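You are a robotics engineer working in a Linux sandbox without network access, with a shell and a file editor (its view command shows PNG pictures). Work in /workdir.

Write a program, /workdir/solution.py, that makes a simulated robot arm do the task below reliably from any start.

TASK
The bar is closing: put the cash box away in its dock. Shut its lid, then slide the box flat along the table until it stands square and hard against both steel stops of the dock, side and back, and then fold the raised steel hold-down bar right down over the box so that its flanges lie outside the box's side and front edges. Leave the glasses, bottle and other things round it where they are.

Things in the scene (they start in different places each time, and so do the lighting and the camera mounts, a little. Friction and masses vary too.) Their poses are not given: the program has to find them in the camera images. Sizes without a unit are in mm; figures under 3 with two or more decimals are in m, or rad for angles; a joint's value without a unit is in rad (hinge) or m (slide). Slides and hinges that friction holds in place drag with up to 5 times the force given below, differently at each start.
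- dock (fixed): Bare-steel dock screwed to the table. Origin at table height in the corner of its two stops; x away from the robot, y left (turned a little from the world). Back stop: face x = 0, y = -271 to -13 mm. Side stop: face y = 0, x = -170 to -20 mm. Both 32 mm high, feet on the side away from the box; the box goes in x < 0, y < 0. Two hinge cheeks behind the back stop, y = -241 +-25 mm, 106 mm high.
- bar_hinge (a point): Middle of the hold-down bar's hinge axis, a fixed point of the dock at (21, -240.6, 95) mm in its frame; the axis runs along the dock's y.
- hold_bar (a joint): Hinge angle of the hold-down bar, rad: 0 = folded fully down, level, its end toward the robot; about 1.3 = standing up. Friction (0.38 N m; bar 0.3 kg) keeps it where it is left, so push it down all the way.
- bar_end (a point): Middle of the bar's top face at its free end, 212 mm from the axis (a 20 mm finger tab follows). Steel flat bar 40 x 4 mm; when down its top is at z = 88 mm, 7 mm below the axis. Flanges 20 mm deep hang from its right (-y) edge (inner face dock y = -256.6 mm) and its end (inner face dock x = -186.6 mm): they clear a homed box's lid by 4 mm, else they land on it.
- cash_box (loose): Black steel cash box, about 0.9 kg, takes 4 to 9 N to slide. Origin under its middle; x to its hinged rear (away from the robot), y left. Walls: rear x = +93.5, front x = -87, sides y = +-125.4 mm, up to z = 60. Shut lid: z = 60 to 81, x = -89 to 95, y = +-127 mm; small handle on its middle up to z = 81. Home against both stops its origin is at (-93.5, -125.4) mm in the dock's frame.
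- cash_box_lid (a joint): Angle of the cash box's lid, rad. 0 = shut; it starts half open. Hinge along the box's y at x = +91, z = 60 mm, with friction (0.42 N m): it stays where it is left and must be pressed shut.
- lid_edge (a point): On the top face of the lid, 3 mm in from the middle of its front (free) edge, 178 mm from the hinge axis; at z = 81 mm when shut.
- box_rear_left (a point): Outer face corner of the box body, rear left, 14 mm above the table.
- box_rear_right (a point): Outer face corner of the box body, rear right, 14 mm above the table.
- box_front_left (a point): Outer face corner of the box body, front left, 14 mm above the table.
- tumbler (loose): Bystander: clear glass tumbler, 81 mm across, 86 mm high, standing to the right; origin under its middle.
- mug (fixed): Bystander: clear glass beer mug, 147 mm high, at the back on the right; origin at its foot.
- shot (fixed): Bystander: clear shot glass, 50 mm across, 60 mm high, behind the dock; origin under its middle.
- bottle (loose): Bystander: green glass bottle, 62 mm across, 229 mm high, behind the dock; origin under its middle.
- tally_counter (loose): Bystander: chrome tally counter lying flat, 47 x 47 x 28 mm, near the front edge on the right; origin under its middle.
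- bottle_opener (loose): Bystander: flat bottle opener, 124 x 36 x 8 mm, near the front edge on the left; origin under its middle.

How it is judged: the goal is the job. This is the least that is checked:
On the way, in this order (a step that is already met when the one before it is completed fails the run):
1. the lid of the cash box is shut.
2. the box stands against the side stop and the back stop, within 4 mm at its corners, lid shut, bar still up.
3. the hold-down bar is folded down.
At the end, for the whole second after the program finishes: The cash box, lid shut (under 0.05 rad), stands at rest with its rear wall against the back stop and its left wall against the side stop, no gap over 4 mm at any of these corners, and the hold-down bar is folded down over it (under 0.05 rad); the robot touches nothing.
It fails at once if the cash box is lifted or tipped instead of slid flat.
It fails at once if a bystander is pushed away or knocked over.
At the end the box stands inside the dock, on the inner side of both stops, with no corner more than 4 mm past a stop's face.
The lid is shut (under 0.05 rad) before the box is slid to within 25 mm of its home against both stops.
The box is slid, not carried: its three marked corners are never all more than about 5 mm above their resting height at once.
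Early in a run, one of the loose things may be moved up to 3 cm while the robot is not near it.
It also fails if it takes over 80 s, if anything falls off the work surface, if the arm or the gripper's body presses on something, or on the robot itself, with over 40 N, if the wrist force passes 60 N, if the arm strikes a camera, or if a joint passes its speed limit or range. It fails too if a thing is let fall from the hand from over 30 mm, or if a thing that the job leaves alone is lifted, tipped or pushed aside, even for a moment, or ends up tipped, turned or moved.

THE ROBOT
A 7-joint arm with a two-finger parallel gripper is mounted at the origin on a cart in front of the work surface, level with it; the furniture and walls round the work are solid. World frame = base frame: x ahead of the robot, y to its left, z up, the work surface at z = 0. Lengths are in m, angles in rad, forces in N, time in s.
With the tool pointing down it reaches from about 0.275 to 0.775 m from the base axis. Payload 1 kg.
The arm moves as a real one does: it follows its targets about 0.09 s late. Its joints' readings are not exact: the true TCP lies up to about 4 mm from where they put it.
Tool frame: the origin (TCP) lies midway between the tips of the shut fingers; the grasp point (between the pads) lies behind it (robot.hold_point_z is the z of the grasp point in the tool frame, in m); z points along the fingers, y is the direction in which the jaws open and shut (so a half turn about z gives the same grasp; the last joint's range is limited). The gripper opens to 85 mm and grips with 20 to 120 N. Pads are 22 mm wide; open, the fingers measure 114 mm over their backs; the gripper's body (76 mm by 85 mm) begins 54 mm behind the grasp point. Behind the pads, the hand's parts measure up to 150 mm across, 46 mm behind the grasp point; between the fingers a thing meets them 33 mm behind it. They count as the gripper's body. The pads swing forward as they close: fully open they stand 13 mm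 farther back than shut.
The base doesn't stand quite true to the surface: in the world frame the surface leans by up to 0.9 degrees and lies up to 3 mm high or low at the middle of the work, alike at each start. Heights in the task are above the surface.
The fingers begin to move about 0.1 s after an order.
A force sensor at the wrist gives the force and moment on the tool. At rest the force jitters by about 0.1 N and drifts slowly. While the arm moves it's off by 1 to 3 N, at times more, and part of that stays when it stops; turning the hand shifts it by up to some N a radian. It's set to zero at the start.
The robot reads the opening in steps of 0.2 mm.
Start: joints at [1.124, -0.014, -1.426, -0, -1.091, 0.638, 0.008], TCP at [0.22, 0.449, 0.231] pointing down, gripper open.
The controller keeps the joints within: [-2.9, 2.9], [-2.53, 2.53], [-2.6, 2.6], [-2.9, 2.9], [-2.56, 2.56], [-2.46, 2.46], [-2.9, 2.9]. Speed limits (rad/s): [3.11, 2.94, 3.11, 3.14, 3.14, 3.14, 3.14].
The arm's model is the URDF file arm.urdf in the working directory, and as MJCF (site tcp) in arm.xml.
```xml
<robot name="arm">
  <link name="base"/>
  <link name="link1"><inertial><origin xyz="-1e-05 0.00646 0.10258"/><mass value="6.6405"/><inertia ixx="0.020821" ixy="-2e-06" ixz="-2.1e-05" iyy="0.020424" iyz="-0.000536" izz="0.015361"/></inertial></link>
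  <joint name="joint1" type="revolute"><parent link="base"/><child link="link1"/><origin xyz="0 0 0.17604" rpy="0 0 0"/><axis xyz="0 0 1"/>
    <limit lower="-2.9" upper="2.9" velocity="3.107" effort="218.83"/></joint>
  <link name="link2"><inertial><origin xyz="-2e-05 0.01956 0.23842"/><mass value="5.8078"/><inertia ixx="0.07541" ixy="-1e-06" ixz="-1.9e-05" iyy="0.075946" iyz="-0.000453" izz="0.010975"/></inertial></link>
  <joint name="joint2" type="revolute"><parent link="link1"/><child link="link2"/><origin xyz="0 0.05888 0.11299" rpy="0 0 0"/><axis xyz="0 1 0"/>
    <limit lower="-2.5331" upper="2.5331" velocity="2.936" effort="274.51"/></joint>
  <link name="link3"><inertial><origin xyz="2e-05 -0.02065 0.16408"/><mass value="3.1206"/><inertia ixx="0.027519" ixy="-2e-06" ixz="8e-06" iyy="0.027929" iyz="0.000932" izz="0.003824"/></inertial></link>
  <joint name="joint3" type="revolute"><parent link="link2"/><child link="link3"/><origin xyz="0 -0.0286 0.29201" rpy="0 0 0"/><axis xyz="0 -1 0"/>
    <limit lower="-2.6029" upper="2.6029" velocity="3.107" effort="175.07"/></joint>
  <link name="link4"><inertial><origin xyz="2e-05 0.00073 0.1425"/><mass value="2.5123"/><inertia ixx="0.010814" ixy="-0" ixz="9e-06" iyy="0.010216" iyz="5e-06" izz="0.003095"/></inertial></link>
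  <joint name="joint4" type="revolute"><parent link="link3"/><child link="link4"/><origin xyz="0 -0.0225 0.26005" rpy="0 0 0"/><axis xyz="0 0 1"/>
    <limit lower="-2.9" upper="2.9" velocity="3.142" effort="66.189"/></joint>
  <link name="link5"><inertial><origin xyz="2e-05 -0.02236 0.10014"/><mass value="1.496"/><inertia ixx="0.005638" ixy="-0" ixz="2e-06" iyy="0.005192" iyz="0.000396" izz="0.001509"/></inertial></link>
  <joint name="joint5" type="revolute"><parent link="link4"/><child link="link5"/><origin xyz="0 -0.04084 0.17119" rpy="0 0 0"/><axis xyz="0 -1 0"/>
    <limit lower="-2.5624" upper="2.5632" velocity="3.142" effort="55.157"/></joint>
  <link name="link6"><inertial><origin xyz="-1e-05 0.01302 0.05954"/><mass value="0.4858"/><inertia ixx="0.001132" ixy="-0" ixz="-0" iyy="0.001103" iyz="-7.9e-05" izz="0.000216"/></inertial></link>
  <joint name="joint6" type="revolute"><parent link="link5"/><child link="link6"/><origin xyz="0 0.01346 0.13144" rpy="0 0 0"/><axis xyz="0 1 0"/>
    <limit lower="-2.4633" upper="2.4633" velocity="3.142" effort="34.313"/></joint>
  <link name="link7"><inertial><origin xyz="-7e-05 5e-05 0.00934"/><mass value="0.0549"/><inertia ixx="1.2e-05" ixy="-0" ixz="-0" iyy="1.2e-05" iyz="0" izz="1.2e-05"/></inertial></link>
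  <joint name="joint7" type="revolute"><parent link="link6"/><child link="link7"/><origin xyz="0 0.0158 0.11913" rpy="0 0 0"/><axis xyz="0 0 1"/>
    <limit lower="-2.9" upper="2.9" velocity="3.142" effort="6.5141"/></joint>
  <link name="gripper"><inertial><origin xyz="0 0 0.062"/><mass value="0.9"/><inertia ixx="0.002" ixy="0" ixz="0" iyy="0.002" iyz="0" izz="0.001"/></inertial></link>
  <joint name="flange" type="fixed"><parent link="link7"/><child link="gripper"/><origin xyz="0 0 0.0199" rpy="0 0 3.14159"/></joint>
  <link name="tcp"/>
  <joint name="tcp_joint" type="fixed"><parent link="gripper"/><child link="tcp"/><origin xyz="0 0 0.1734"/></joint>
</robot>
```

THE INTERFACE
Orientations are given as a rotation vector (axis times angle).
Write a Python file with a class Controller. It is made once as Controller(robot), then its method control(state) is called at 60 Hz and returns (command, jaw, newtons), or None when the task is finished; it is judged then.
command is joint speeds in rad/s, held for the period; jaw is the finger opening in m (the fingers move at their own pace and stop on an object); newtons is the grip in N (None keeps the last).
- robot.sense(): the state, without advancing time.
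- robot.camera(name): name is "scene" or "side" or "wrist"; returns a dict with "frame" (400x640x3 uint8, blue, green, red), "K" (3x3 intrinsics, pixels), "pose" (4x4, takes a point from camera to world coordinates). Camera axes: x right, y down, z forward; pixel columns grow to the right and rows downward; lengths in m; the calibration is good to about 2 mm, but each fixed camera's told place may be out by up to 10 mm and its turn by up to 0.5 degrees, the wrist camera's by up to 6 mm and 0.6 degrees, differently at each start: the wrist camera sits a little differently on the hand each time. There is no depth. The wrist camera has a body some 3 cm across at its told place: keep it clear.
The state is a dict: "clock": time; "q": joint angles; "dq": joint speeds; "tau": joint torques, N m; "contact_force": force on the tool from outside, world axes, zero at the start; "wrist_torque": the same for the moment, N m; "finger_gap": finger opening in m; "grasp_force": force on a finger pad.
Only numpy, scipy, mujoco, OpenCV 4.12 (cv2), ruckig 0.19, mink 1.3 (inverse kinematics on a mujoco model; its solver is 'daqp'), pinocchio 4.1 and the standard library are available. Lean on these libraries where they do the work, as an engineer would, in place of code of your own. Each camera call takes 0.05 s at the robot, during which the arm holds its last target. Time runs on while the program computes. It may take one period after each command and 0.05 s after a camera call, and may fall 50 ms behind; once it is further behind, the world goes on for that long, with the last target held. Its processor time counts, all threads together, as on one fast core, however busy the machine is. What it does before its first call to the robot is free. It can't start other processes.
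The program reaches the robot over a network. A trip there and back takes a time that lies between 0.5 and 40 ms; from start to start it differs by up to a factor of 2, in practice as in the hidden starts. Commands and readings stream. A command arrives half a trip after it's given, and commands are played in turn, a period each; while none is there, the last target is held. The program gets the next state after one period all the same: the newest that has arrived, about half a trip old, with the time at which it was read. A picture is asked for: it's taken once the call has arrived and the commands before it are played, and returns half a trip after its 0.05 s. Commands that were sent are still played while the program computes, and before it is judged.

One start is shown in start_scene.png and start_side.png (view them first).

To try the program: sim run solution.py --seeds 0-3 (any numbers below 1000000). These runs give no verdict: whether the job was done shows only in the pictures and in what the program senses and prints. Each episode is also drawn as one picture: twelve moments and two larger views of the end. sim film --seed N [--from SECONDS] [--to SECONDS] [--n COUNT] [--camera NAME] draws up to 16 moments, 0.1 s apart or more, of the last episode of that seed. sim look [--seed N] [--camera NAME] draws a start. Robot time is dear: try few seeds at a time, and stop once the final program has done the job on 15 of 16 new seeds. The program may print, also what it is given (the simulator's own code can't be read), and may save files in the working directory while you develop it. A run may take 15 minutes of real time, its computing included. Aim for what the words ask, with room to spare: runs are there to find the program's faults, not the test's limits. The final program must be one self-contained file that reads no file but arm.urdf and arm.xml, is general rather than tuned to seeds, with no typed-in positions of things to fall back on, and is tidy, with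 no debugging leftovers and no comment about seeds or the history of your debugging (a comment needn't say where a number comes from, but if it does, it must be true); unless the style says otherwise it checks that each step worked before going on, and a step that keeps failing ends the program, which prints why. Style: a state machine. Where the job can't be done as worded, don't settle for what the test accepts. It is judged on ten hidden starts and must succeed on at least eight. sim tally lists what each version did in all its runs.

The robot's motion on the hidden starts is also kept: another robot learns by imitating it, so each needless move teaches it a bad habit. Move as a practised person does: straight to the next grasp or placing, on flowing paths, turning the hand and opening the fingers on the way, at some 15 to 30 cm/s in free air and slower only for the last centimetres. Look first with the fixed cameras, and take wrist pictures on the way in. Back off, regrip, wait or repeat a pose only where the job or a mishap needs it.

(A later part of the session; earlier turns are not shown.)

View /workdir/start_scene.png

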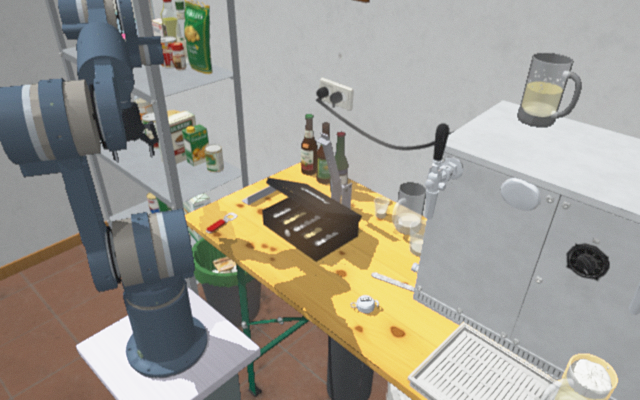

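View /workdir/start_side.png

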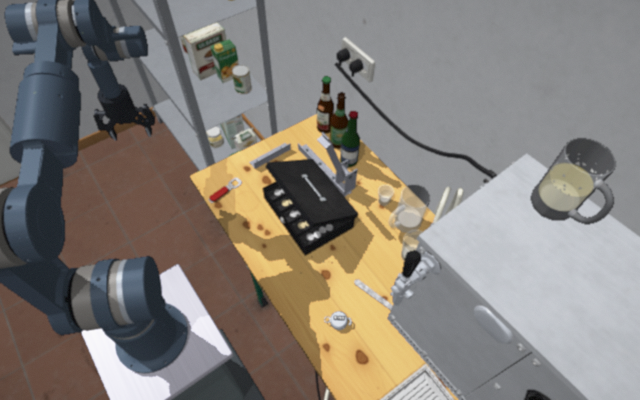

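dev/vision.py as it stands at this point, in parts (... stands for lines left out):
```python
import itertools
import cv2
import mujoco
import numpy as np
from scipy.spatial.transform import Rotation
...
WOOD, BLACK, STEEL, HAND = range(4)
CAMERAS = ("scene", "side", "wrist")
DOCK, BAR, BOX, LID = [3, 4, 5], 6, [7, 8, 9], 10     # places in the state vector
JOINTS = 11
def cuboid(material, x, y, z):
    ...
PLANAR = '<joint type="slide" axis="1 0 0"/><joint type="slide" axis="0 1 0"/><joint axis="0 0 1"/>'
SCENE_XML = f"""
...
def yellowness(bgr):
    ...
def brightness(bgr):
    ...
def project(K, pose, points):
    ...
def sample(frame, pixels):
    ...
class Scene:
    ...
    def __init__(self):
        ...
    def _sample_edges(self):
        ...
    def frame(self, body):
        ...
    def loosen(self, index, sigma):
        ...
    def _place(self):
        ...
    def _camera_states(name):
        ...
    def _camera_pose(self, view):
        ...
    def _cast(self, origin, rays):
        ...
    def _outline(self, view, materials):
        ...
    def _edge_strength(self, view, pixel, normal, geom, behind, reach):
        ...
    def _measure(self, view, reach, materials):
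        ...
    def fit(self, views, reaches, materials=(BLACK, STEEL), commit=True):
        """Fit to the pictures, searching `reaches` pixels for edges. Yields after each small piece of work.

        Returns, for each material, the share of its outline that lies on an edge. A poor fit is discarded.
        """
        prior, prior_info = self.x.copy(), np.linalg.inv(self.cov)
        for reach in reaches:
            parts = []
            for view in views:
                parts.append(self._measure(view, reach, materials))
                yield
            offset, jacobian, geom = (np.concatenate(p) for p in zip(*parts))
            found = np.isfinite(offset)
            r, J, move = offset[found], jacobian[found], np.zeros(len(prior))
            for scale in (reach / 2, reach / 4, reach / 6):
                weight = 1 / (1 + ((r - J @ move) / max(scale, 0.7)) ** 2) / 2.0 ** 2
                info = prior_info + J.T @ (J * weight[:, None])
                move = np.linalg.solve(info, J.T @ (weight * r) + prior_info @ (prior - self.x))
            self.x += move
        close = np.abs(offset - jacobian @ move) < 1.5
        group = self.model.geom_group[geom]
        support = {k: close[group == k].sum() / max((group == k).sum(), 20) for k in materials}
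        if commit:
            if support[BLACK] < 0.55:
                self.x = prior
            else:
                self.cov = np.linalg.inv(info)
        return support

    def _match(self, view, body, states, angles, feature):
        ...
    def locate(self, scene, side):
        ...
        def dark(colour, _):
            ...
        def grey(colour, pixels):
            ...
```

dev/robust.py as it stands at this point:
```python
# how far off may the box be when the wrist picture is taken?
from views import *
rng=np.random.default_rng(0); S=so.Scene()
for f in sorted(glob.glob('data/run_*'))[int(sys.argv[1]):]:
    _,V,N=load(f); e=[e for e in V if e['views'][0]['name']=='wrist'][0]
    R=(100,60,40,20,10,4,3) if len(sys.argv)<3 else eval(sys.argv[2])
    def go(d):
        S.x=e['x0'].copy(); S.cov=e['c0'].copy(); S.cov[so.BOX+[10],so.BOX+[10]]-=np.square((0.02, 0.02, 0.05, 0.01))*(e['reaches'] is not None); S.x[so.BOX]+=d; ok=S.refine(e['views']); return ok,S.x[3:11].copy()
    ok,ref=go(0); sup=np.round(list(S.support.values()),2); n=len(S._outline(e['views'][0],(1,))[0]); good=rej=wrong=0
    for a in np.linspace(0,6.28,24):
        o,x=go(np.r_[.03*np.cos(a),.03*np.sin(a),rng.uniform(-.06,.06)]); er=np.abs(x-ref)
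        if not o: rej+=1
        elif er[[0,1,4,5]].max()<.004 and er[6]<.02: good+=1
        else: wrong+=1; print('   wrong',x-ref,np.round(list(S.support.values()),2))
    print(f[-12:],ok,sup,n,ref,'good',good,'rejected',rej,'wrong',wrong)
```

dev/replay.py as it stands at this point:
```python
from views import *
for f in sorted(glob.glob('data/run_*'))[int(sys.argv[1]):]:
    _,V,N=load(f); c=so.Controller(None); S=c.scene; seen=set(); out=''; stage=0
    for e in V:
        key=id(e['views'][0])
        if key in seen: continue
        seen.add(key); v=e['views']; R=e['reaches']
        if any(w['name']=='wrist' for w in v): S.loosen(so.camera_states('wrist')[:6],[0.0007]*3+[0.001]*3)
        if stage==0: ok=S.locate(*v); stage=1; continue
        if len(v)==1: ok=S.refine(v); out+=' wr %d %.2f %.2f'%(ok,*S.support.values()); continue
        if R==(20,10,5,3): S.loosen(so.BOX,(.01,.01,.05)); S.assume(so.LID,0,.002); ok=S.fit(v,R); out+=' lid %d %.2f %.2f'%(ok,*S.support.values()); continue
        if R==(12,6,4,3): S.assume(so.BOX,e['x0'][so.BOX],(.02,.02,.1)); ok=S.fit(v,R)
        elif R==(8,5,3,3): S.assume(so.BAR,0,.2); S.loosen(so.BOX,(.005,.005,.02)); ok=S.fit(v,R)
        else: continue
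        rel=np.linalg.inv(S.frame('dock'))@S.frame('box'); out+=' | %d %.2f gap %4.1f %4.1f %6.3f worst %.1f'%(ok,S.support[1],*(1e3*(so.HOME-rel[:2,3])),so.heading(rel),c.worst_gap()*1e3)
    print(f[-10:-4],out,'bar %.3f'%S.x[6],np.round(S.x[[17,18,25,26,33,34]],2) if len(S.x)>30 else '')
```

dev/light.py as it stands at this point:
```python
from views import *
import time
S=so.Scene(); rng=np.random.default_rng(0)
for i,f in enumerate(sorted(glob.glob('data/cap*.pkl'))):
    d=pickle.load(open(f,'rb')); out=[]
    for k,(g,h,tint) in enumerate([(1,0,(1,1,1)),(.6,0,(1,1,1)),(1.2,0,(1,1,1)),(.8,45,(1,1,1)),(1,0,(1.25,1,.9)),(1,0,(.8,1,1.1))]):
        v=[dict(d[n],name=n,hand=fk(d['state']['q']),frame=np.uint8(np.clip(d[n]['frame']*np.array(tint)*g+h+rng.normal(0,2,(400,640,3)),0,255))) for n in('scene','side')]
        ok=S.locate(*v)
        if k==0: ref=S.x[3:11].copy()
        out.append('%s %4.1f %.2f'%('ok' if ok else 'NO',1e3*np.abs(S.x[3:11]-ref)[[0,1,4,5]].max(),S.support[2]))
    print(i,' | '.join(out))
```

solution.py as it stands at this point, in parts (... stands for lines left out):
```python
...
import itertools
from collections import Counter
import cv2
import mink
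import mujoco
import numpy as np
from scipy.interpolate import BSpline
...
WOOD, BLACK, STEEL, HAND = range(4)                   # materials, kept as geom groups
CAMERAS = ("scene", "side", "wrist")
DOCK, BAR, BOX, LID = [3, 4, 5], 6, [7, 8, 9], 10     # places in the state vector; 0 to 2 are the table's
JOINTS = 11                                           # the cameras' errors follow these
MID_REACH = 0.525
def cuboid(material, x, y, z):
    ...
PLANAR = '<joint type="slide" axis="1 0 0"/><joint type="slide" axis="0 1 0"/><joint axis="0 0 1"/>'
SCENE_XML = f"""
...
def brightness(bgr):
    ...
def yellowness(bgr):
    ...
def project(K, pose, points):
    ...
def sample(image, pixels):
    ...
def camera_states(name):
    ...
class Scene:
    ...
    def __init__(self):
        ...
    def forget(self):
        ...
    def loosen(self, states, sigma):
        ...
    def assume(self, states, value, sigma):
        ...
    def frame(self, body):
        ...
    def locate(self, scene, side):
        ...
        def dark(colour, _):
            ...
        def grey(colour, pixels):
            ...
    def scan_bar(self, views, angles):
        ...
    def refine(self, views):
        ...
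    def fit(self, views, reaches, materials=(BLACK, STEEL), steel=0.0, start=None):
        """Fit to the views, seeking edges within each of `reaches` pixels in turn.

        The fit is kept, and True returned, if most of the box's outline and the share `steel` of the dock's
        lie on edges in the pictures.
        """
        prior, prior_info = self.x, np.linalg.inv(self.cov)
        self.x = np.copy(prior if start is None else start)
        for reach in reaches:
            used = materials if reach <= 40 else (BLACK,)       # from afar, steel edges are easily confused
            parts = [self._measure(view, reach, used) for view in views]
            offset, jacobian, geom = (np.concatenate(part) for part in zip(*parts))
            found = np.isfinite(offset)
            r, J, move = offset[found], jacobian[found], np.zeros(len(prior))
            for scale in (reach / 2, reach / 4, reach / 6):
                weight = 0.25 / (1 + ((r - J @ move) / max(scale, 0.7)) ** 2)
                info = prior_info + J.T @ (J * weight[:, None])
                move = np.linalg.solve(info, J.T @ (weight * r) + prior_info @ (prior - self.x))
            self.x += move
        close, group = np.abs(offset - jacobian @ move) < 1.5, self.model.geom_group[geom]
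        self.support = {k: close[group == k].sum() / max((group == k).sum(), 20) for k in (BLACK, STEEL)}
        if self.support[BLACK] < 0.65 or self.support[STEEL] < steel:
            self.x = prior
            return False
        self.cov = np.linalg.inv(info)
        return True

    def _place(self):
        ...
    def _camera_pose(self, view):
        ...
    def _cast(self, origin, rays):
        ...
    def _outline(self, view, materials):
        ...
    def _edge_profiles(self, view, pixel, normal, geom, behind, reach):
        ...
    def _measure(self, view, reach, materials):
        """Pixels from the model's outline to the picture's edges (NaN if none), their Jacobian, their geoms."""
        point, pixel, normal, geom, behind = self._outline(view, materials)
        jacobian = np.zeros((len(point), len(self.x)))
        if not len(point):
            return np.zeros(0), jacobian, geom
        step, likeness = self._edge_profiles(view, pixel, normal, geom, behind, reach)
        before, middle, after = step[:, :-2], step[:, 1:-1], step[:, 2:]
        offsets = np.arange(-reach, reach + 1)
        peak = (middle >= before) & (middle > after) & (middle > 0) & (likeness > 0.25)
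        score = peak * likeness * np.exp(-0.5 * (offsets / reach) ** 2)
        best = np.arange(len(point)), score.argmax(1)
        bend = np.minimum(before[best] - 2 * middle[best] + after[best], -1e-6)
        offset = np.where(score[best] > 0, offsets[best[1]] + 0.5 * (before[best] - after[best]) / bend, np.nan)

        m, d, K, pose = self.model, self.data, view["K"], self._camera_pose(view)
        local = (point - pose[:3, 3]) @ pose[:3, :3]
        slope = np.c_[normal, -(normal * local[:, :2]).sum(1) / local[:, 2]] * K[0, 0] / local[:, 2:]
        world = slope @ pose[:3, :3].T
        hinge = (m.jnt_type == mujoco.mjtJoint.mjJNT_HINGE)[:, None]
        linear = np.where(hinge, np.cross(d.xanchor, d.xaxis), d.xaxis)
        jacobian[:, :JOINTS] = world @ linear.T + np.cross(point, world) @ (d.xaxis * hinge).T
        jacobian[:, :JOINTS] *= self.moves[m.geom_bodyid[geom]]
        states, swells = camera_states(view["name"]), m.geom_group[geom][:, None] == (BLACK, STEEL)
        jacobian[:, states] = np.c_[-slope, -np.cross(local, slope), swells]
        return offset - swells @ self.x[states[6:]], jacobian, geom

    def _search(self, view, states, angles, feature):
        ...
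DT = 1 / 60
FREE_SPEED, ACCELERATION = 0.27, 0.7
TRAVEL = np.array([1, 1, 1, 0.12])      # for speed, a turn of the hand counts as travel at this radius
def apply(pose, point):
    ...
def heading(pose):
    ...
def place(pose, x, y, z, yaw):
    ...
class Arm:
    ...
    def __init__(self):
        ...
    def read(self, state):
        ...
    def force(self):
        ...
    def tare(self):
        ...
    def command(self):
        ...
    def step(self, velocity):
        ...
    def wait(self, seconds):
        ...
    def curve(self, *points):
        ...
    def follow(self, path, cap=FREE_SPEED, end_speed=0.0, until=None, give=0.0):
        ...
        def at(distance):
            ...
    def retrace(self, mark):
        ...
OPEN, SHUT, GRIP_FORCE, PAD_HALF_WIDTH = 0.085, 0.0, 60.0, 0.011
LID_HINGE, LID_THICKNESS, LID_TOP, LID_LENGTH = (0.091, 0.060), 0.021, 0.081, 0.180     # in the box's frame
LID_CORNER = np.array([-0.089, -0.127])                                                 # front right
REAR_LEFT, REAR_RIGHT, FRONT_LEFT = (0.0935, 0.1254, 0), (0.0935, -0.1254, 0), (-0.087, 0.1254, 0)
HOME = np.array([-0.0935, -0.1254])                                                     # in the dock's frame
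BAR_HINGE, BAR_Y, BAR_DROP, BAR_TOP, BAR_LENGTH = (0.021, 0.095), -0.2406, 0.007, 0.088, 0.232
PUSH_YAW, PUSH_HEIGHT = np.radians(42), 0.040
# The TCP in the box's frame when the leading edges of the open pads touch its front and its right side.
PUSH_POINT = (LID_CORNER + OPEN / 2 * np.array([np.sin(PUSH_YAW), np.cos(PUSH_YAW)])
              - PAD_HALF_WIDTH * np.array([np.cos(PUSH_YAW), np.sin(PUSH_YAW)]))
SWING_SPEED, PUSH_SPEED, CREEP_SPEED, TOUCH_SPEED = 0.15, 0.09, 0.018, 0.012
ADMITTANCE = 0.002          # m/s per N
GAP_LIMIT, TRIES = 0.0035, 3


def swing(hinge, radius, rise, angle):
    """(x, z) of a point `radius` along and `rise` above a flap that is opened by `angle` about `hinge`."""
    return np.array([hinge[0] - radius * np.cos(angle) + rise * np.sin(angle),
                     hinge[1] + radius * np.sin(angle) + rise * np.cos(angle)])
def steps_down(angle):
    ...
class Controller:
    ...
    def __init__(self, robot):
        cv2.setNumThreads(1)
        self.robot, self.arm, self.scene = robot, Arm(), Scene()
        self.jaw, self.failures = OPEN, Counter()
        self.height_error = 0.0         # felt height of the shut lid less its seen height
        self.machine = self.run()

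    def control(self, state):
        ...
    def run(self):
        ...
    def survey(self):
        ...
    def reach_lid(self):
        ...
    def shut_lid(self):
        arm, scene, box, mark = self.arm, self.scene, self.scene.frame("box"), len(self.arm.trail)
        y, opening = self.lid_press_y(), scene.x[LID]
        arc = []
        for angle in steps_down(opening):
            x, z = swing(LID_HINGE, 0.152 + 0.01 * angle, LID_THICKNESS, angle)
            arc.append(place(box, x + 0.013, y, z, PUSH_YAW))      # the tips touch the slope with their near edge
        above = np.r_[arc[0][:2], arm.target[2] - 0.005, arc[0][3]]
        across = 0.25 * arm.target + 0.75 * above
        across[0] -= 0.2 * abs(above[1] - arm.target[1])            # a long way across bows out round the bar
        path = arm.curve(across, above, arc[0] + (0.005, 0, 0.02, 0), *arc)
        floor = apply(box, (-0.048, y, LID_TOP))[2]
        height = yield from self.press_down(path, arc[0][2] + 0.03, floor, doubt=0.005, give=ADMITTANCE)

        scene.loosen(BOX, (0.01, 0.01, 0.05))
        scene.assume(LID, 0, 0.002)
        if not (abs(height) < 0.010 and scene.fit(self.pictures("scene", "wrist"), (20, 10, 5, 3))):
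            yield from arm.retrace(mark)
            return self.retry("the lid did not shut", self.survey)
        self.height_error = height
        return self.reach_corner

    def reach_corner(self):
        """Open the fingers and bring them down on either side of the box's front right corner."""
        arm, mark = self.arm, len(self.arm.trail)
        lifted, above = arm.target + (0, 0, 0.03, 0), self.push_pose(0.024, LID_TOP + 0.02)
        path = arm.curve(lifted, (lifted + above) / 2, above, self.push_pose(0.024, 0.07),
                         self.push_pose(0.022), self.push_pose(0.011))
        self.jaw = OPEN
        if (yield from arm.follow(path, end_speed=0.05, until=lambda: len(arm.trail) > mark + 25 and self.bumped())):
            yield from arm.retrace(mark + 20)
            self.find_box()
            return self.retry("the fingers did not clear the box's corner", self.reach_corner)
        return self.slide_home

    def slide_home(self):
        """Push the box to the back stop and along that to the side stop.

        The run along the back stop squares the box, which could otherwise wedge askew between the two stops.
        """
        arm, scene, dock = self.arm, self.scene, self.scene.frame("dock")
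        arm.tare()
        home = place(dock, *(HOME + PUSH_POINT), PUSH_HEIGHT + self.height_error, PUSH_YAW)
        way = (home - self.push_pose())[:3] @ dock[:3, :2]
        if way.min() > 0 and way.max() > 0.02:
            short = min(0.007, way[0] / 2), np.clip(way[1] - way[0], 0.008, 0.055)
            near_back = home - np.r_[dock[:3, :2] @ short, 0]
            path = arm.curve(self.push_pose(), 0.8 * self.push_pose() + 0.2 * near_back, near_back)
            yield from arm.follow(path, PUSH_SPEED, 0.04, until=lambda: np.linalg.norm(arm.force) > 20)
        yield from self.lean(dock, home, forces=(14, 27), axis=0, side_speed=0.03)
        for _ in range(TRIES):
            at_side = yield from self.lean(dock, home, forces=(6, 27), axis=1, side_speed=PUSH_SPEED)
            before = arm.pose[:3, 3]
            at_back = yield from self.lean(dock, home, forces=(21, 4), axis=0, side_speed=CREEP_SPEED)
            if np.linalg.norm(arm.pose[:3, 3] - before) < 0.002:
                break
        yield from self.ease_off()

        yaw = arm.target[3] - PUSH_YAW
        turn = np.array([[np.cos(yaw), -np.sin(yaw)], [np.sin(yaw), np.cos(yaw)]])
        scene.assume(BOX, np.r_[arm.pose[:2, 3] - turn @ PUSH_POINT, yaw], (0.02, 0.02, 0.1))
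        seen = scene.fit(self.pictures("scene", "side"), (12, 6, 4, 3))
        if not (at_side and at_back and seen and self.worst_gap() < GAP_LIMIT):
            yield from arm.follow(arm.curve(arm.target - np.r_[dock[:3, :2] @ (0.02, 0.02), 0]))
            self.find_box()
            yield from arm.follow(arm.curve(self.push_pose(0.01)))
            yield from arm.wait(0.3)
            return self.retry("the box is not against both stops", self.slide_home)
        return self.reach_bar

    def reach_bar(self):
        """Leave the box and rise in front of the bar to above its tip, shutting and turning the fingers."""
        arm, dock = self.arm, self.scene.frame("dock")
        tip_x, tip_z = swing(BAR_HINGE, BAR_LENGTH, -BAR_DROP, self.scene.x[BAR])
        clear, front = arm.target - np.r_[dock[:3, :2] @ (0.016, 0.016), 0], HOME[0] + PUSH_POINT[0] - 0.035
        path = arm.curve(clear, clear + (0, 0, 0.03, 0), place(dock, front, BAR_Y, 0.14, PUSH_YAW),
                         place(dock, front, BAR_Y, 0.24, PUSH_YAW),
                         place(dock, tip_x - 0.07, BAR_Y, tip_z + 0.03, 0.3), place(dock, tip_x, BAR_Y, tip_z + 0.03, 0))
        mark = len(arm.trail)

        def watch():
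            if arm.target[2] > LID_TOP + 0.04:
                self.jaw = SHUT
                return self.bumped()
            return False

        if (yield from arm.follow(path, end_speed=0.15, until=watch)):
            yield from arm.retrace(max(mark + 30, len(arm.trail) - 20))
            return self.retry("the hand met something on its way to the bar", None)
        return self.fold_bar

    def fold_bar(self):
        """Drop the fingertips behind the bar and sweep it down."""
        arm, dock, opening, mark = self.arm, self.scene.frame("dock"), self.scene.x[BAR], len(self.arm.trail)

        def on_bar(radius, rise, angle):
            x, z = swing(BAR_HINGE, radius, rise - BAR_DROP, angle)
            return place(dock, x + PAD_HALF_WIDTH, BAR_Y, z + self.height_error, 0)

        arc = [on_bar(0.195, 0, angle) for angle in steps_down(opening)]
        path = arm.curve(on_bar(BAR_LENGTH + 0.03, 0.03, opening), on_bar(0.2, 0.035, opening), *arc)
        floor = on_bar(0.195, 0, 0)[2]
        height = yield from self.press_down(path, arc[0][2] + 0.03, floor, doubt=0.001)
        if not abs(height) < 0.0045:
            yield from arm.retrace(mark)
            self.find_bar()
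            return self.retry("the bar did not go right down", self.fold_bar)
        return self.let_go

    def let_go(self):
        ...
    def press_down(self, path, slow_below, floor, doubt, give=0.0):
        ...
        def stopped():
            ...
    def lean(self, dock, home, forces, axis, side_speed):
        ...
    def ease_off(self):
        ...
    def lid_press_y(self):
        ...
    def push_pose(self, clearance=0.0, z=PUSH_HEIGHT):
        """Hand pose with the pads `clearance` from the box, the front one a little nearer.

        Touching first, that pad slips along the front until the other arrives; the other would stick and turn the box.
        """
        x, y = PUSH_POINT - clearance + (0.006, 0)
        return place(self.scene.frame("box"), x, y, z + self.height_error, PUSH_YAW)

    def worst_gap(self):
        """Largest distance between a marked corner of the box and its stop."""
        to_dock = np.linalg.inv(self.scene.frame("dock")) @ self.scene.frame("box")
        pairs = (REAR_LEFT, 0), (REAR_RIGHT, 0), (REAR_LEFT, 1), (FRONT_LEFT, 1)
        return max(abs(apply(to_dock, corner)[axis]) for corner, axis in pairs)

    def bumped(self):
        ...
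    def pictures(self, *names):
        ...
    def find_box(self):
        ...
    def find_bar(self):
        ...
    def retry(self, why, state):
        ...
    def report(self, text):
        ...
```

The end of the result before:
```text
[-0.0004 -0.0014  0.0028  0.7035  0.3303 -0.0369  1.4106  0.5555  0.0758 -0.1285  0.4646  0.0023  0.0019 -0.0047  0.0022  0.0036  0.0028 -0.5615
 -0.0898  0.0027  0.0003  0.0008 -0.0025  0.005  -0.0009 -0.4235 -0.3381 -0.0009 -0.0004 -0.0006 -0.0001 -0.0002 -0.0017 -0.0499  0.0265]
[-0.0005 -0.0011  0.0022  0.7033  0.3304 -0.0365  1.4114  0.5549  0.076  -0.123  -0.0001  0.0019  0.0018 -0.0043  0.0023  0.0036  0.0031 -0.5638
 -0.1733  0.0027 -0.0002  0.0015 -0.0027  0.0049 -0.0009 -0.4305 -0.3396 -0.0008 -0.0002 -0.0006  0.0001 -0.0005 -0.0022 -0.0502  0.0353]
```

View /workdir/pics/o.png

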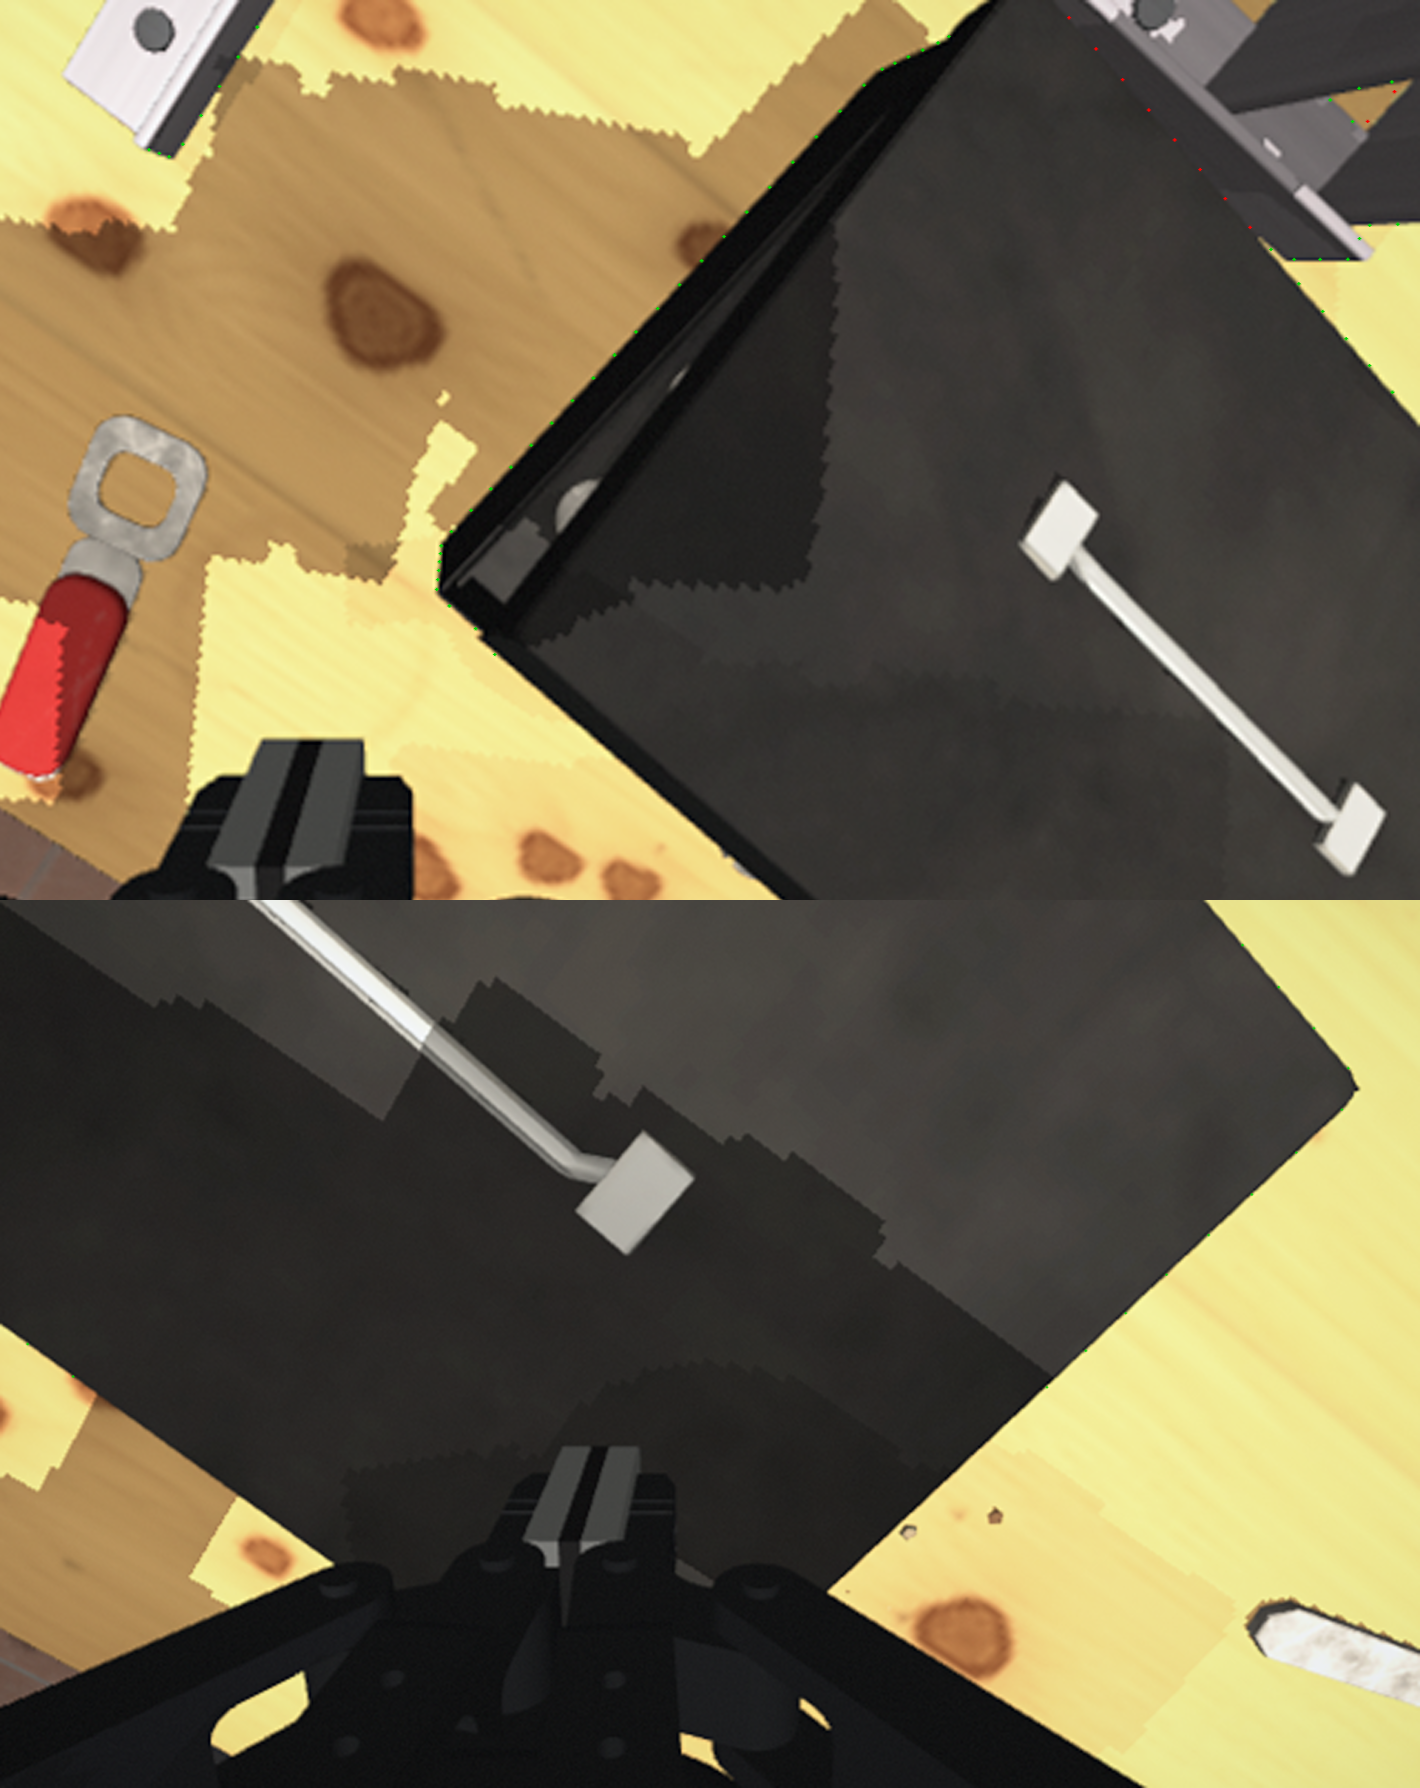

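```bash
cd /workdir; export OMP_NUM_THREADS=1 OPENBLAS_NUM_THREADS=1
python - <<'E'
s=open('solution.py').read()
def rep(a,b,n=1):
    global s
    assert s.count(a)==n,(a,s.count(a)); s=s.replace(a,b)
rep("offset, jacobian, geom = (np.concatenate","offset, jacobian, on_wood = (np.concatenate")
rep('''        close, group = np.abs(offset - jacobian @ move) < 1.5, self.model.geom_group[geom]
        self.support = {k: close[group == k].sum() / max((group == k).sum(), 20) for k in (BLACK, STEEL)}
        if self.support[BLACK] < 0.65 or self.support[STEEL] < steel:
''','''        close = np.abs(offset - jacobian @ move) < 1.5
        self.support = on_wood[close].sum(0) / np.maximum(on_wood.sum(0), 20)
        if (self.support < (0.7, steel)).any():
''')
rep('''        """Pixels from the model's outline to the picture's edges (NaN if none), their Jacobian, their geoms."""
''','''        """For each point of the outline: pixels to the picture's edge (NaN if none), their Jacobian, and
        whether it is black on wood or steel on wood."""
''')
rep('''        if not len(point):
            return np.zeros(0), jacobian, geom
''','''        material = self.model.geom_group[geom][:, None] == (BLACK, STEEL)
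        if not len(point):
            return np.zeros(0), jacobian, material
''')
rep('''        states, swells = camera_states(view["name"]), m.geom_group[geom][:, None] == (BLACK, STEEL)
        jacobian[:, states] = np.c_[-slope, -np.cross(local, slope), swells]
        return offset - swells @ self.x[states[6:]], jacobian, geom
''','''        states = camera_states(view["name"])
        jacobian[:, states] = np.c_[-slope, -np.cross(local, slope), material]
        return offset - material @ self.x[states[6:]], jacobian, material & (behind == WOOD)[:, None]
''')
rep('''arm.target + (0, 0, 0.03, 0), self.push_pose(0.024, LID_TOP + 0.02)''','''arm.target + (0, 0, 0.03, 0), self.push_pose(0.029, LID_TOP + 0.02)''')
rep('''self.push_pose(0.024, 0.07),
                         self.push_pose(0.022), self.push_pose(0.011))''','''self.push_pose(0.029, 0.07),
                         self.push_pose(0.027), self.push_pose(0.015))''')
rep('''        self.height_error = 0.0         # felt height of the shut lid less its seen height
''','''        self.felt = np.zeros(3)         # where the hand has felt things to be, less where they were seen
''')
rep("self.height_error = height","self.felt[2] = height")
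rep("PUSH_HEIGHT + self.height_error","PUSH_HEIGHT + self.felt[2]")
rep("x, y, z + self.height_error, PUSH_YAW","x, y, z + self.felt[2], PUSH_YAW")
rep("BAR_Y, z + self.height_error, 0)","BAR_Y, z, 0)")
rep('''        yield from self.ease_off()
''','''        seated = arm.pose[:2, 3]
        yield from self.ease_off()
''')
rep("np.r_[arm.pose[:2, 3] - turn @ PUSH_POINT, yaw]","np.r_[seated - turn @ PUSH_POINT, yaw]")
rep('''self.slide_home)
        return self.reach_bar
''','''self.slide_home)
        self.felt[:2] = seated - home[:2]
        return self.reach_bar
''')
rep('''        arm, dock = self.arm, self.scene.frame("dock")
        tip_x''','''        arm, dock = self.arm, self.felt_dock()
        tip_x''')
rep('''arm, dock, opening, mark = self.arm, self.scene.frame("dock"),''','''arm, dock, opening, mark = self.arm, self.felt_dock(),''')
rep('''    def worst_gap(self):''','''    def felt_dock(self):
        dock = self.scene.frame("dock")
        dock[:3, 3] += self.felt
        return dock

    def worst_gap(self):''')
rep("GAP_LIMIT, TRIES = 0.0035, 3","GAP_LIMIT = 0.005           # the cameras tell a gap only to 2 or 3 mm; contact with the stops is checked by force\nTRIES = 3")
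rep("self.push_pose(0.01)))","self.push_pose(0.015)))")
open('solution.py','w').write(s)
E
sed -i 's/list(S.support.values())/S.support/g; s/\*S.support.values()/*S.support/g' dev/tail.py dev/robust.py dev/replay.py; sed -i 's/S.support\[1\]/S.support[0]/' dev/replay.py; sed -i 's/S.support\[2\]/S.support[1]/' dev/light.py
python dev/replay.py 5; python dev/light.py | grep -c NO; python dev/clear.py 40 | sort -t'(' -k3 | head -8; sed -n '/^# -* the job/,$p' solution.py; awk 'length>120' solution.py
```

```text
432345  wr 1 1.00 0.89 lid 1 0.99 0.93 | 1 0.91 gap  0.8  1.3  0.000 worst 1.3 | 1 0.94 gap  0.9  1.0 -0.002 worst 1.2 bar -0.001 [-0.73 -0.11 -0.56 -0.25 -0.05 -0.14]
619639  wr 1 1.00 0.91 lid 1 1.00 0.85 | 1 0.91 gap  1.3  1.4  0.002 worst 1.5 | 1 0.96 gap  1.6  1.4  0.001 worst 1.7 bar 0.001 [-0.42 -0.14 -0.41 -0.25 -0.07 -0.12]
968490  wr 1 1.00 0.98 lid 1 1.00 0.67 | 1 0.92 gap -0.2  0.2 -0.003 worst 0.6 | 1 0.98 gap  0.1  0.3 -0.004 worst 0.7 bar 0.013 [-0.34  0.09 -0.58 -0.21 -0.09  0.01]
223674  wr 1 1.00 0.86 lid 1 1.00 0.95 | 1 0.92 gap  0.6  2.0  0.001 worst 2.1 | 1 0.96 gap  0.8  1.7 -0.001 worst 1.8 bar -0.001 [-0.61 -0.25 -0.49 -0.38 -0.04 -0.15]
930305  wr 1 1.00 0.90 lid 1 1.00 0.77 | 1 0.95 gap  2.6 53.5  0.001 worst 53.6 | 1 0.93 gap  2.3  2.1  0.005 worst 2.9 | 1 0.99 gap  2.6  2.1  0.002 worst 2.9 bar -0.006 [-0.53 -0.14 -0.5  -0.32 -0.05  0.03]
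1
('reach_bar', 'cam', 'bar') (0.0166, 6, (0.035, 0.153, 1.2, 0.494, -0.036))
('shut_lid', 'knuck', 'bar') (0.0201, 23, (0.022, 0.109, 1.2, 0.629, -0.067))
('reach_corner', 'pb', 'lid') (0.0201, 26, (0.038, 0.076, 1.43, 0.582, -0.091))
('reach_corner', 'cam', 'bar') (0.0212, 23, (0.022, 0.109, 1.2, 0.629, -0.067))
('fold_bar', 'tip', 'bar') (0.0241, 10, (0.046, 0.109, 1.2, 0.776, 0.046))
('slide_home', 'cam', 'bar') (0.0249, 3, (0.032, 0.111, 1.2, 0.58, 0.041))
('shut_lid', 'cam', 'bar') (0.026, 3, (0.032, 0.111, 1.2, 0.58, 0.041))
('reach_corner', 'pa', 'lid') (0.0261, 26, (0.038, 0.076, 1.43, 0.582, -0.091))
# ------------------------------------------------------------------------------------------------ the job
OPEN, SHUT, GRIP_FORCE, PAD_HALF_WIDTH = 0.085, 0.0, 60.0, 0.011
LID_HINGE, LID_THICKNESS, LID_TOP, LID_LENGTH = (0.091, 0.060), 0.021, 0.081, 0.180     # in the box's frame
LID_CORNER = np.array([-0.089, -0.127])                                                 # front right
REAR_LEFT, REAR_RIGHT, FRONT_LEFT = (0.0935, 0.1254, 0), (0.0935, -0.1254, 0), (-0.087, 0.1254, 0)
HOME = np.array([-0.0935, -0.1254])                                                     # in the dock's frame
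BAR_HINGE, BAR_Y, BAR_DROP, BAR_TOP, BAR_LENGTH = (0.021, 0.095), -0.2406, 0.007, 0.088, 0.232
PUSH_YAW, PUSH_HEIGHT = np.radians(42), 0.040
# The TCP in the box's frame when the leading edges of the open pads touch its front and its right side.
PUSH_POINT = (LID_CORNER + OPEN / 2 * np.array([np.sin(PUSH_YAW), np.cos(PUSH_YAW)])
              - PAD_HALF_WIDTH * np.array([np.cos(PUSH_YAW), np.sin(PUSH_YAW)]))
SWING_SPEED, PUSH_SPEED, CREEP_SPEED, TOUCH_SPEED = 0.15, 0.09, 0.018, 0.012
ADMITTANCE = 0.002          # m/s per N
GAP_LIMIT = 0.005           # the cameras tell a gap only to 2 or 3 mm; contact with the stops is checked by force
TRIES = 3


def swing(hinge, radius, rise, angle):
    """(x, z) of a point `radius` along and `rise` above a flap that is opened by `angle` about `hinge`."""
    return np.array([hinge[0] - radius * np.cos(angle) + rise * np.sin(angle),
                     hinge[1] + radius * np.sin(angle) + rise * np.cos(angle)])


def steps_down(angle):
    """Angles from `angle` to a little past shut, close enough together to draw an arc."""
    return np.linspace(angle, -0.1, 3 + int(max(angle, 0) / 0.15))


class Controller:
    """State machine. Each state is a generator that yields once a period and returns the next state."""

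    def __init__(self, robot):
        cv2.setNumThreads(1)
        self.robot, self.arm, self.scene = robot, Arm(), Scene()
        self.jaw, self.failures = OPEN, Counter()
        self.felt = np.zeros(3)         # where the hand has felt things to be, less where they were seen
        self.machine = self.run()

    def control(self, state):
        self.clock = state["clock"]
        self.arm.read(state)
        try:
            next(self.machine)
        except StopIteration:
            return None
        return self.arm.command(), self.jaw, GRIP_FORCE

    def run(self):
        self.wrist_to_hand = np.linalg.inv(self.robot.camera("wrist")["pose"]) @ self.arm.pose
        state = self.survey
        while state is not None:
            self.report(state.__name__)
            state = yield from state()

    # ---- states

    def survey(self):
        """Find the box and the dock with the fixed cameras."""
        if not self.scene.locate(*self.pictures("scene", "side")):
            yield from self.arm.wait(0.3)
            return self.retry("the fixed cameras do not show the box and the dock", self.survey)
        return self.reach_lid

    def reach_lid(self):
        """Fly in above the lid's front left corner, where the wrist camera sees the box and both stops."""
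        arm, box, mark = self.arm, self.scene.frame("box"), len(self.arm.trail)
        x, z = swing(LID_HINGE, LID_LENGTH, LID_THICKNESS, self.scene.x[LID])
        lookout = place(box, x - 0.02, 0.12, max(z + 0.05, 0.21), PUSH_YAW)
        halfway = np.r_[(arm.target[:2] + lookout[:2]) / 2, lookout[2:]]
        self.jaw = SHUT
        if (yield from arm.follow(arm.curve(halfway, lookout), end_speed=0.12, until=self.bumped)):
            yield from arm.retrace(mark)
            return self.retry("the hand met something on its way to the lid", self.survey)
        if not self.scene.refine(self.pictures("wrist")):
            yield from arm.wait(0.3)
            return self.retry("the wrist camera does not show the box where expected", self.survey)
        return self.shut_lid

    def shut_lid(self):
        arm, scene, box, mark = self.arm, self.scene, self.scene.frame("box"), len(self.arm.trail)
        y, opening = self.lid_press_y(), scene.x[LID]
        arc = []
        for angle in steps_down(opening):
            x, z = swing(LID_HINGE, 0.152 + 0.01 * angle, LID_THICKNESS, angle)
            arc.append(place(box, x + 0.013, y, z, PUSH_YAW))      # the tips touch the slope with their near edge
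        above = np.r_[arc[0][:2], arm.target[2] - 0.005, arc[0][3]]
        across = 0.25 * arm.target + 0.75 * above
        across[0] -= 0.2 * abs(above[1] - arm.target[1])            # a long way across bows out round the bar
        path = arm.curve(across, above, arc[0] + (0.005, 0, 0.02, 0), *arc)
        floor = apply(box, (-0.048, y, LID_TOP))[2]
        height = yield from self.press_down(path, arc[0][2] + 0.03, floor, doubt=0.005, give=ADMITTANCE)

        scene.loosen(BOX, (0.01, 0.01, 0.05))
        scene.assume(LID, 0, 0.002)
        if not (abs(height) < 0.010 and scene.fit(self.pictures("scene", "wrist"), (20, 10, 5, 3))):
            yield from arm.retrace(mark)
            return self.retry("the lid did not shut", self.survey)
        self.felt[2] = height
        return self.reach_corner

    def reach_corner(self):
        """Open the fingers and bring them down on either side of the box's front right corner."""
        arm, mark = self.arm, len(self.arm.trail)
        lifted, above = arm.target + (0, 0, 0.03, 0), self.push_pose(0.029, LID_TOP + 0.02)
        path = arm.curve(lifted, (lifted + above) / 2, above, self.push_pose(0.029, 0.07),
                         self.push_pose(0.027), self.push_pose(0.015))
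        self.jaw = OPEN
        if (yield from arm.follow(path, end_speed=0.05, until=lambda: len(arm.trail) > mark + 25 and self.bumped())):
            yield from arm.retrace(mark + 20)
            self.find_box()
            return self.retry("the fingers did not clear the box's corner", self.reach_corner)
        return self.slide_home

    def slide_home(self):
        """Push the box to the back stop and along that to the side stop.

        The run along the back stop squares the box, which could otherwise wedge askew between the two stops.
        """
        arm, scene, dock = self.arm, self.scene, self.scene.frame("dock")
        arm.tare()
        home = place(dock, *(HOME + PUSH_POINT), PUSH_HEIGHT + self.felt[2], PUSH_YAW)
        way = (home - self.push_pose())[:3] @ dock[:3, :2]
        if way.min() > 0 and way.max() > 0.02:
            short = min(0.007, way[0] / 2), np.clip(way[1] - way[0], 0.008, 0.055)
            near_back = home - np.r_[dock[:3, :2] @ short, 0]
            path = arm.curve(self.push_pose(), 0.8 * self.push_pose() + 0.2 * near_back, near_back)
            yield from arm.follow(path, PUSH_SPEED, 0.04, until=lambda: np.linalg.norm(arm.force) > 20)
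        yield from self.lean(dock, home, forces=(14, 27), axis=0, side_speed=0.03)
        for _ in range(TRIES):
            at_side = yield from self.lean(dock, home, forces=(6, 27), axis=1, side_speed=PUSH_SPEED)
            before = arm.pose[:3, 3]
            at_back = yield from self.lean(dock, home, forces=(21, 4), axis=0, side_speed=CREEP_SPEED)
            if np.linalg.norm(arm.pose[:3, 3] - before) < 0.002:
                break
        seated = arm.pose[:2, 3]
        yield from self.ease_off()

        yaw = arm.target[3] - PUSH_YAW
        turn = np.array([[np.cos(yaw), -np.sin(yaw)], [np.sin(yaw), np.cos(yaw)]])
        scene.assume(BOX, np.r_[seated - turn @ PUSH_POINT, yaw], (0.02, 0.02, 0.1))
        seen = scene.fit(self.pictures("scene", "side"), (12, 6, 4, 3))
        if not (at_side and at_back and seen and self.worst_gap() < GAP_LIMIT):
            yield from arm.follow(arm.curve(arm.target - np.r_[dock[:3, :2] @ (0.02, 0.02), 0]))
            self.find_box()
            yield from arm.follow(arm.curve(self.push_pose(0.015)))
            yield from arm.wait(0.3)
            return self.retry("the box is not against both stops", self.slide_home)
        self.felt[:2] = seated - home[:2]
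        return self.reach_bar

    def reach_bar(self):
        """Leave the box and rise in front of the bar to above its tip, shutting and turning the fingers."""
        arm, dock = self.arm, self.felt_dock()
        tip_x, tip_z = swing(BAR_HINGE, BAR_LENGTH, -BAR_DROP, self.scene.x[BAR])
        clear, front = arm.target - np.r_[dock[:3, :2] @ (0.016, 0.016), 0], HOME[0] + PUSH_POINT[0] - 0.035
        path = arm.curve(clear, clear + (0, 0, 0.03, 0), place(dock, front, BAR_Y, 0.14, PUSH_YAW),
                         place(dock, front, BAR_Y, 0.24, PUSH_YAW),
                         place(dock, tip_x - 0.07, BAR_Y, tip_z + 0.03, 0.3), place(dock, tip_x, BAR_Y, tip_z + 0.03, 0))
        mark = len(arm.trail)

        def watch():
            if arm.target[2] > LID_TOP + 0.04:
                self.jaw = SHUT
                return self.bumped()
            return False

        if (yield from arm.follow(path, end_speed=0.15, until=watch)):
            yield from arm.retrace(max(mark + 30, len(arm.trail) - 20))
            return self.retry("the hand met something on its way to the bar", None)
        return self.fold_bar

    def fold_bar(self):
        """Drop the fingertips behind the bar and sweep it down."""
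        arm, dock, opening, mark = self.arm, self.felt_dock(), self.scene.x[BAR], len(self.arm.trail)

        def on_bar(radius, rise, angle):
            x, z = swing(BAR_HINGE, radius, rise - BAR_DROP, angle)
            return place(dock, x + PAD_HALF_WIDTH, BAR_Y, z, 0)

        arc = [on_bar(0.195, 0, angle) for angle in steps_down(opening)]
        path = arm.curve(on_bar(BAR_LENGTH + 0.03, 0.03, opening), on_bar(0.2, 0.035, opening), *arc)
        floor = on_bar(0.195, 0, 0)[2]
        height = yield from self.press_down(path, arc[0][2] + 0.03, floor, doubt=0.001)
        if not abs(height) < 0.0045:
            yield from arm.retrace(mark)
            self.find_bar()
            return self.retry("the bar did not go right down", self.fold_bar)
        return self.let_go

    def let_go(self):
        """Lift off the bar and check the result."""
        arm, scene = self.arm, self.scene
        yield from arm.follow(arm.curve(arm.target + (0, 0, 0.05, 0)))
        yield from arm.wait(0.1)
        scene.assume(BAR, 0, 0.2)
        scene.loosen(BOX, (0.005, 0.005, 0.02))
        seen = scene.fit(self.pictures("scene", "side"), (8, 5, 3, 3), steel=0.5)
        if not seen or scene.x[BAR] > 0.05:
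            self.find_bar()
            return self.retry("the bar is not seen to be down", self.reach_bar if scene.x[BAR] > 0.9 else self.fold_bar)
        if self.worst_gap() > GAP_LIMIT:
            return self.retry("the bar is down, but the box has left its stops", None)
        self.report(f"done: bar at {scene.x[BAR]:.3f} rad, box within {self.worst_gap() * 1000:.1f} mm of its stops")
        return None

    # ---- skills shared by the states

    def press_down(self, path, slow_below, floor, doubt, give=0.0):
        """Follow a path that swings a flap down, until the flap is felt to stop.

        That is expected at the height `floor`, or up to `doubt` higher. Returns how far above `floor` the
        fingertips came to rest; infinity if nothing stopped them.
        """
        arm, drag = self.arm, 0.0
        arm.tare()

        def stopped():
            nonlocal drag
            if arm.pose[2, 3] > floor + 0.015:
                drag += 0.1 * (arm.force[2] - drag)
                return np.linalg.norm(arm.force) > 30
            return arm.force[2] > max(1.1 * drag + 5, 14)

        z = path[:, 2]
        cap = np.where(z < slow_below, np.clip(6 * (z - floor - doubt), TOUCH_SPEED, SWING_SPEED), FREE_SPEED)
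        solid = yield from arm.follow(path, cap, until=stopped, give=give)
        for _ in range(3):      # take back part of the lag, which would otherwise add to the force
            arm.step(np.array([0, 0, 0.02, 0]))
            yield
        arm.velocity = np.zeros(4)
        return arm.pose[2, 3] - floor if solid else np.inf

    def lean(self, dock, home, forces, axis, side_speed):
        """Move along the dock's x and y so as to push with `forces`. Returns whether `axis` met its stop."""
        arm, axes, firm = self.arm, dock[:3, :2], 0
        for _ in range(round(5 / DT)):
            push, way = -arm.force @ axes, (home[:3] - arm.target[:3]) @ axes
            firm = firm + 1 if push[axis] > forces[axis] - 5 and way[axis] < 0.012 else 0
            if firm == 3 or way.min() < -0.025:
                break
            free = np.clip(4 * (way - 0.004), CREEP_SPEED, (0.04, side_speed))
            speed = np.clip(ADMITTANCE * (forces - push), -CREEP_SPEED, free)
            arm.step(np.r_[axes @ speed, np.clip(3 * (home[3] - arm.target[3]), -0.2, 0.2)])
            yield
        return firm == 3

    def ease_off(self):
        """Let the push die away along its own line, so that the pads don't drag the box back out."""
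        arm = self.arm
        for _ in range(round(0.6 / DT)):
            if np.linalg.norm(arm.force[:2]) < 3:
                break
            arm.step(np.r_[ADMITTANCE * arm.force[:2], 0, 0])
            yield
        arm.velocity = np.zeros(4)

    def lid_press_y(self):
        """Where across the lid to press: near its middle, but with hand and camera clear of the raised bar."""
        to_box = np.linalg.inv(self.scene.frame("box")) @ self.scene.frame("dock")
        bar = apply(to_box, (-0.12, BAR_Y, 0))[1]
        left, right = bar + 0.115, bar - 0.105
        return np.clip(left if left < -right else right, -0.105, 0.105)

    def push_pose(self, clearance=0.0, z=PUSH_HEIGHT):
        """Hand pose with the pads `clearance` from the box, the front one a little nearer.

        Touching first, that pad slips along the front until the other arrives; the other would stick and turn the box.
        """
        x, y = PUSH_POINT - clearance + (0.006, 0)
        return place(self.scene.frame("box"), x, y, z + self.felt[2], PUSH_YAW)

    def felt_dock(self):
        dock = self.scene.frame("dock")
        dock[:3, 3] += self.felt
        return dock

    def worst_gap(self):
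        """Largest distance between a marked corner of the box and its stop."""
        to_dock = np.linalg.inv(self.scene.frame("dock")) @ self.scene.frame("box")
        pairs = (REAR_LEFT, 0), (REAR_RIGHT, 0), (REAR_LEFT, 1), (FRONT_LEFT, 1)
        return max(abs(apply(to_dock, corner)[axis]) for corner, axis in pairs)

    def bumped(self):
        return np.linalg.norm(self.arm.force) > 12

    def pictures(self, *names):
        views = [dict(self.robot.camera(name), name=name, hand=self.arm.pose) for name in names]
        for view in views:
            if view["name"] == "wrist":
                view["hand"] = view["pose"] @ self.wrist_to_hand
                self.scene.loosen(camera_states("wrist")[:6], [0.0007] * 3 + [0.001] * 3)   # joint errors vary with pose
        return views

    def find_box(self):
        self.scene.loosen(BOX, (0.02, 0.02, 0.1))
        self.scene.fit(self.pictures("scene", "side"), (16, 10, 5, 3))

    def find_bar(self):
        views = self.pictures("scene", "side")
        self.scene.scan_bar(views, np.arange(0, 1.65, 0.04))
        self.scene.fit(views, (6, 4, 3))

    def retry(self, why, state):
        """The state to go on with after a failure; None, which ends the program, once it keeps failing."""
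        self.failures[why] += 1
        if state is None or self.failures[why] >= TRIES:
            self.report(f"giving up: {why}")
            return None
        self.report(f"{why}; trying again")
        return state

    def report(self, text):
        print(f"{self.clock:5.1f} s  {text}")
                         place(dock, tip_x - 0.07, BAR_Y, tip_z + 0.03, 0.3), place(dock, tip_x, BAR_Y, tip_z + 0.03, 0))
                self.scene.loosen(camera_states("wrist")[:6], [0.0007] * 3 + [0.001] * 3)   # joint errors vary with pose
```

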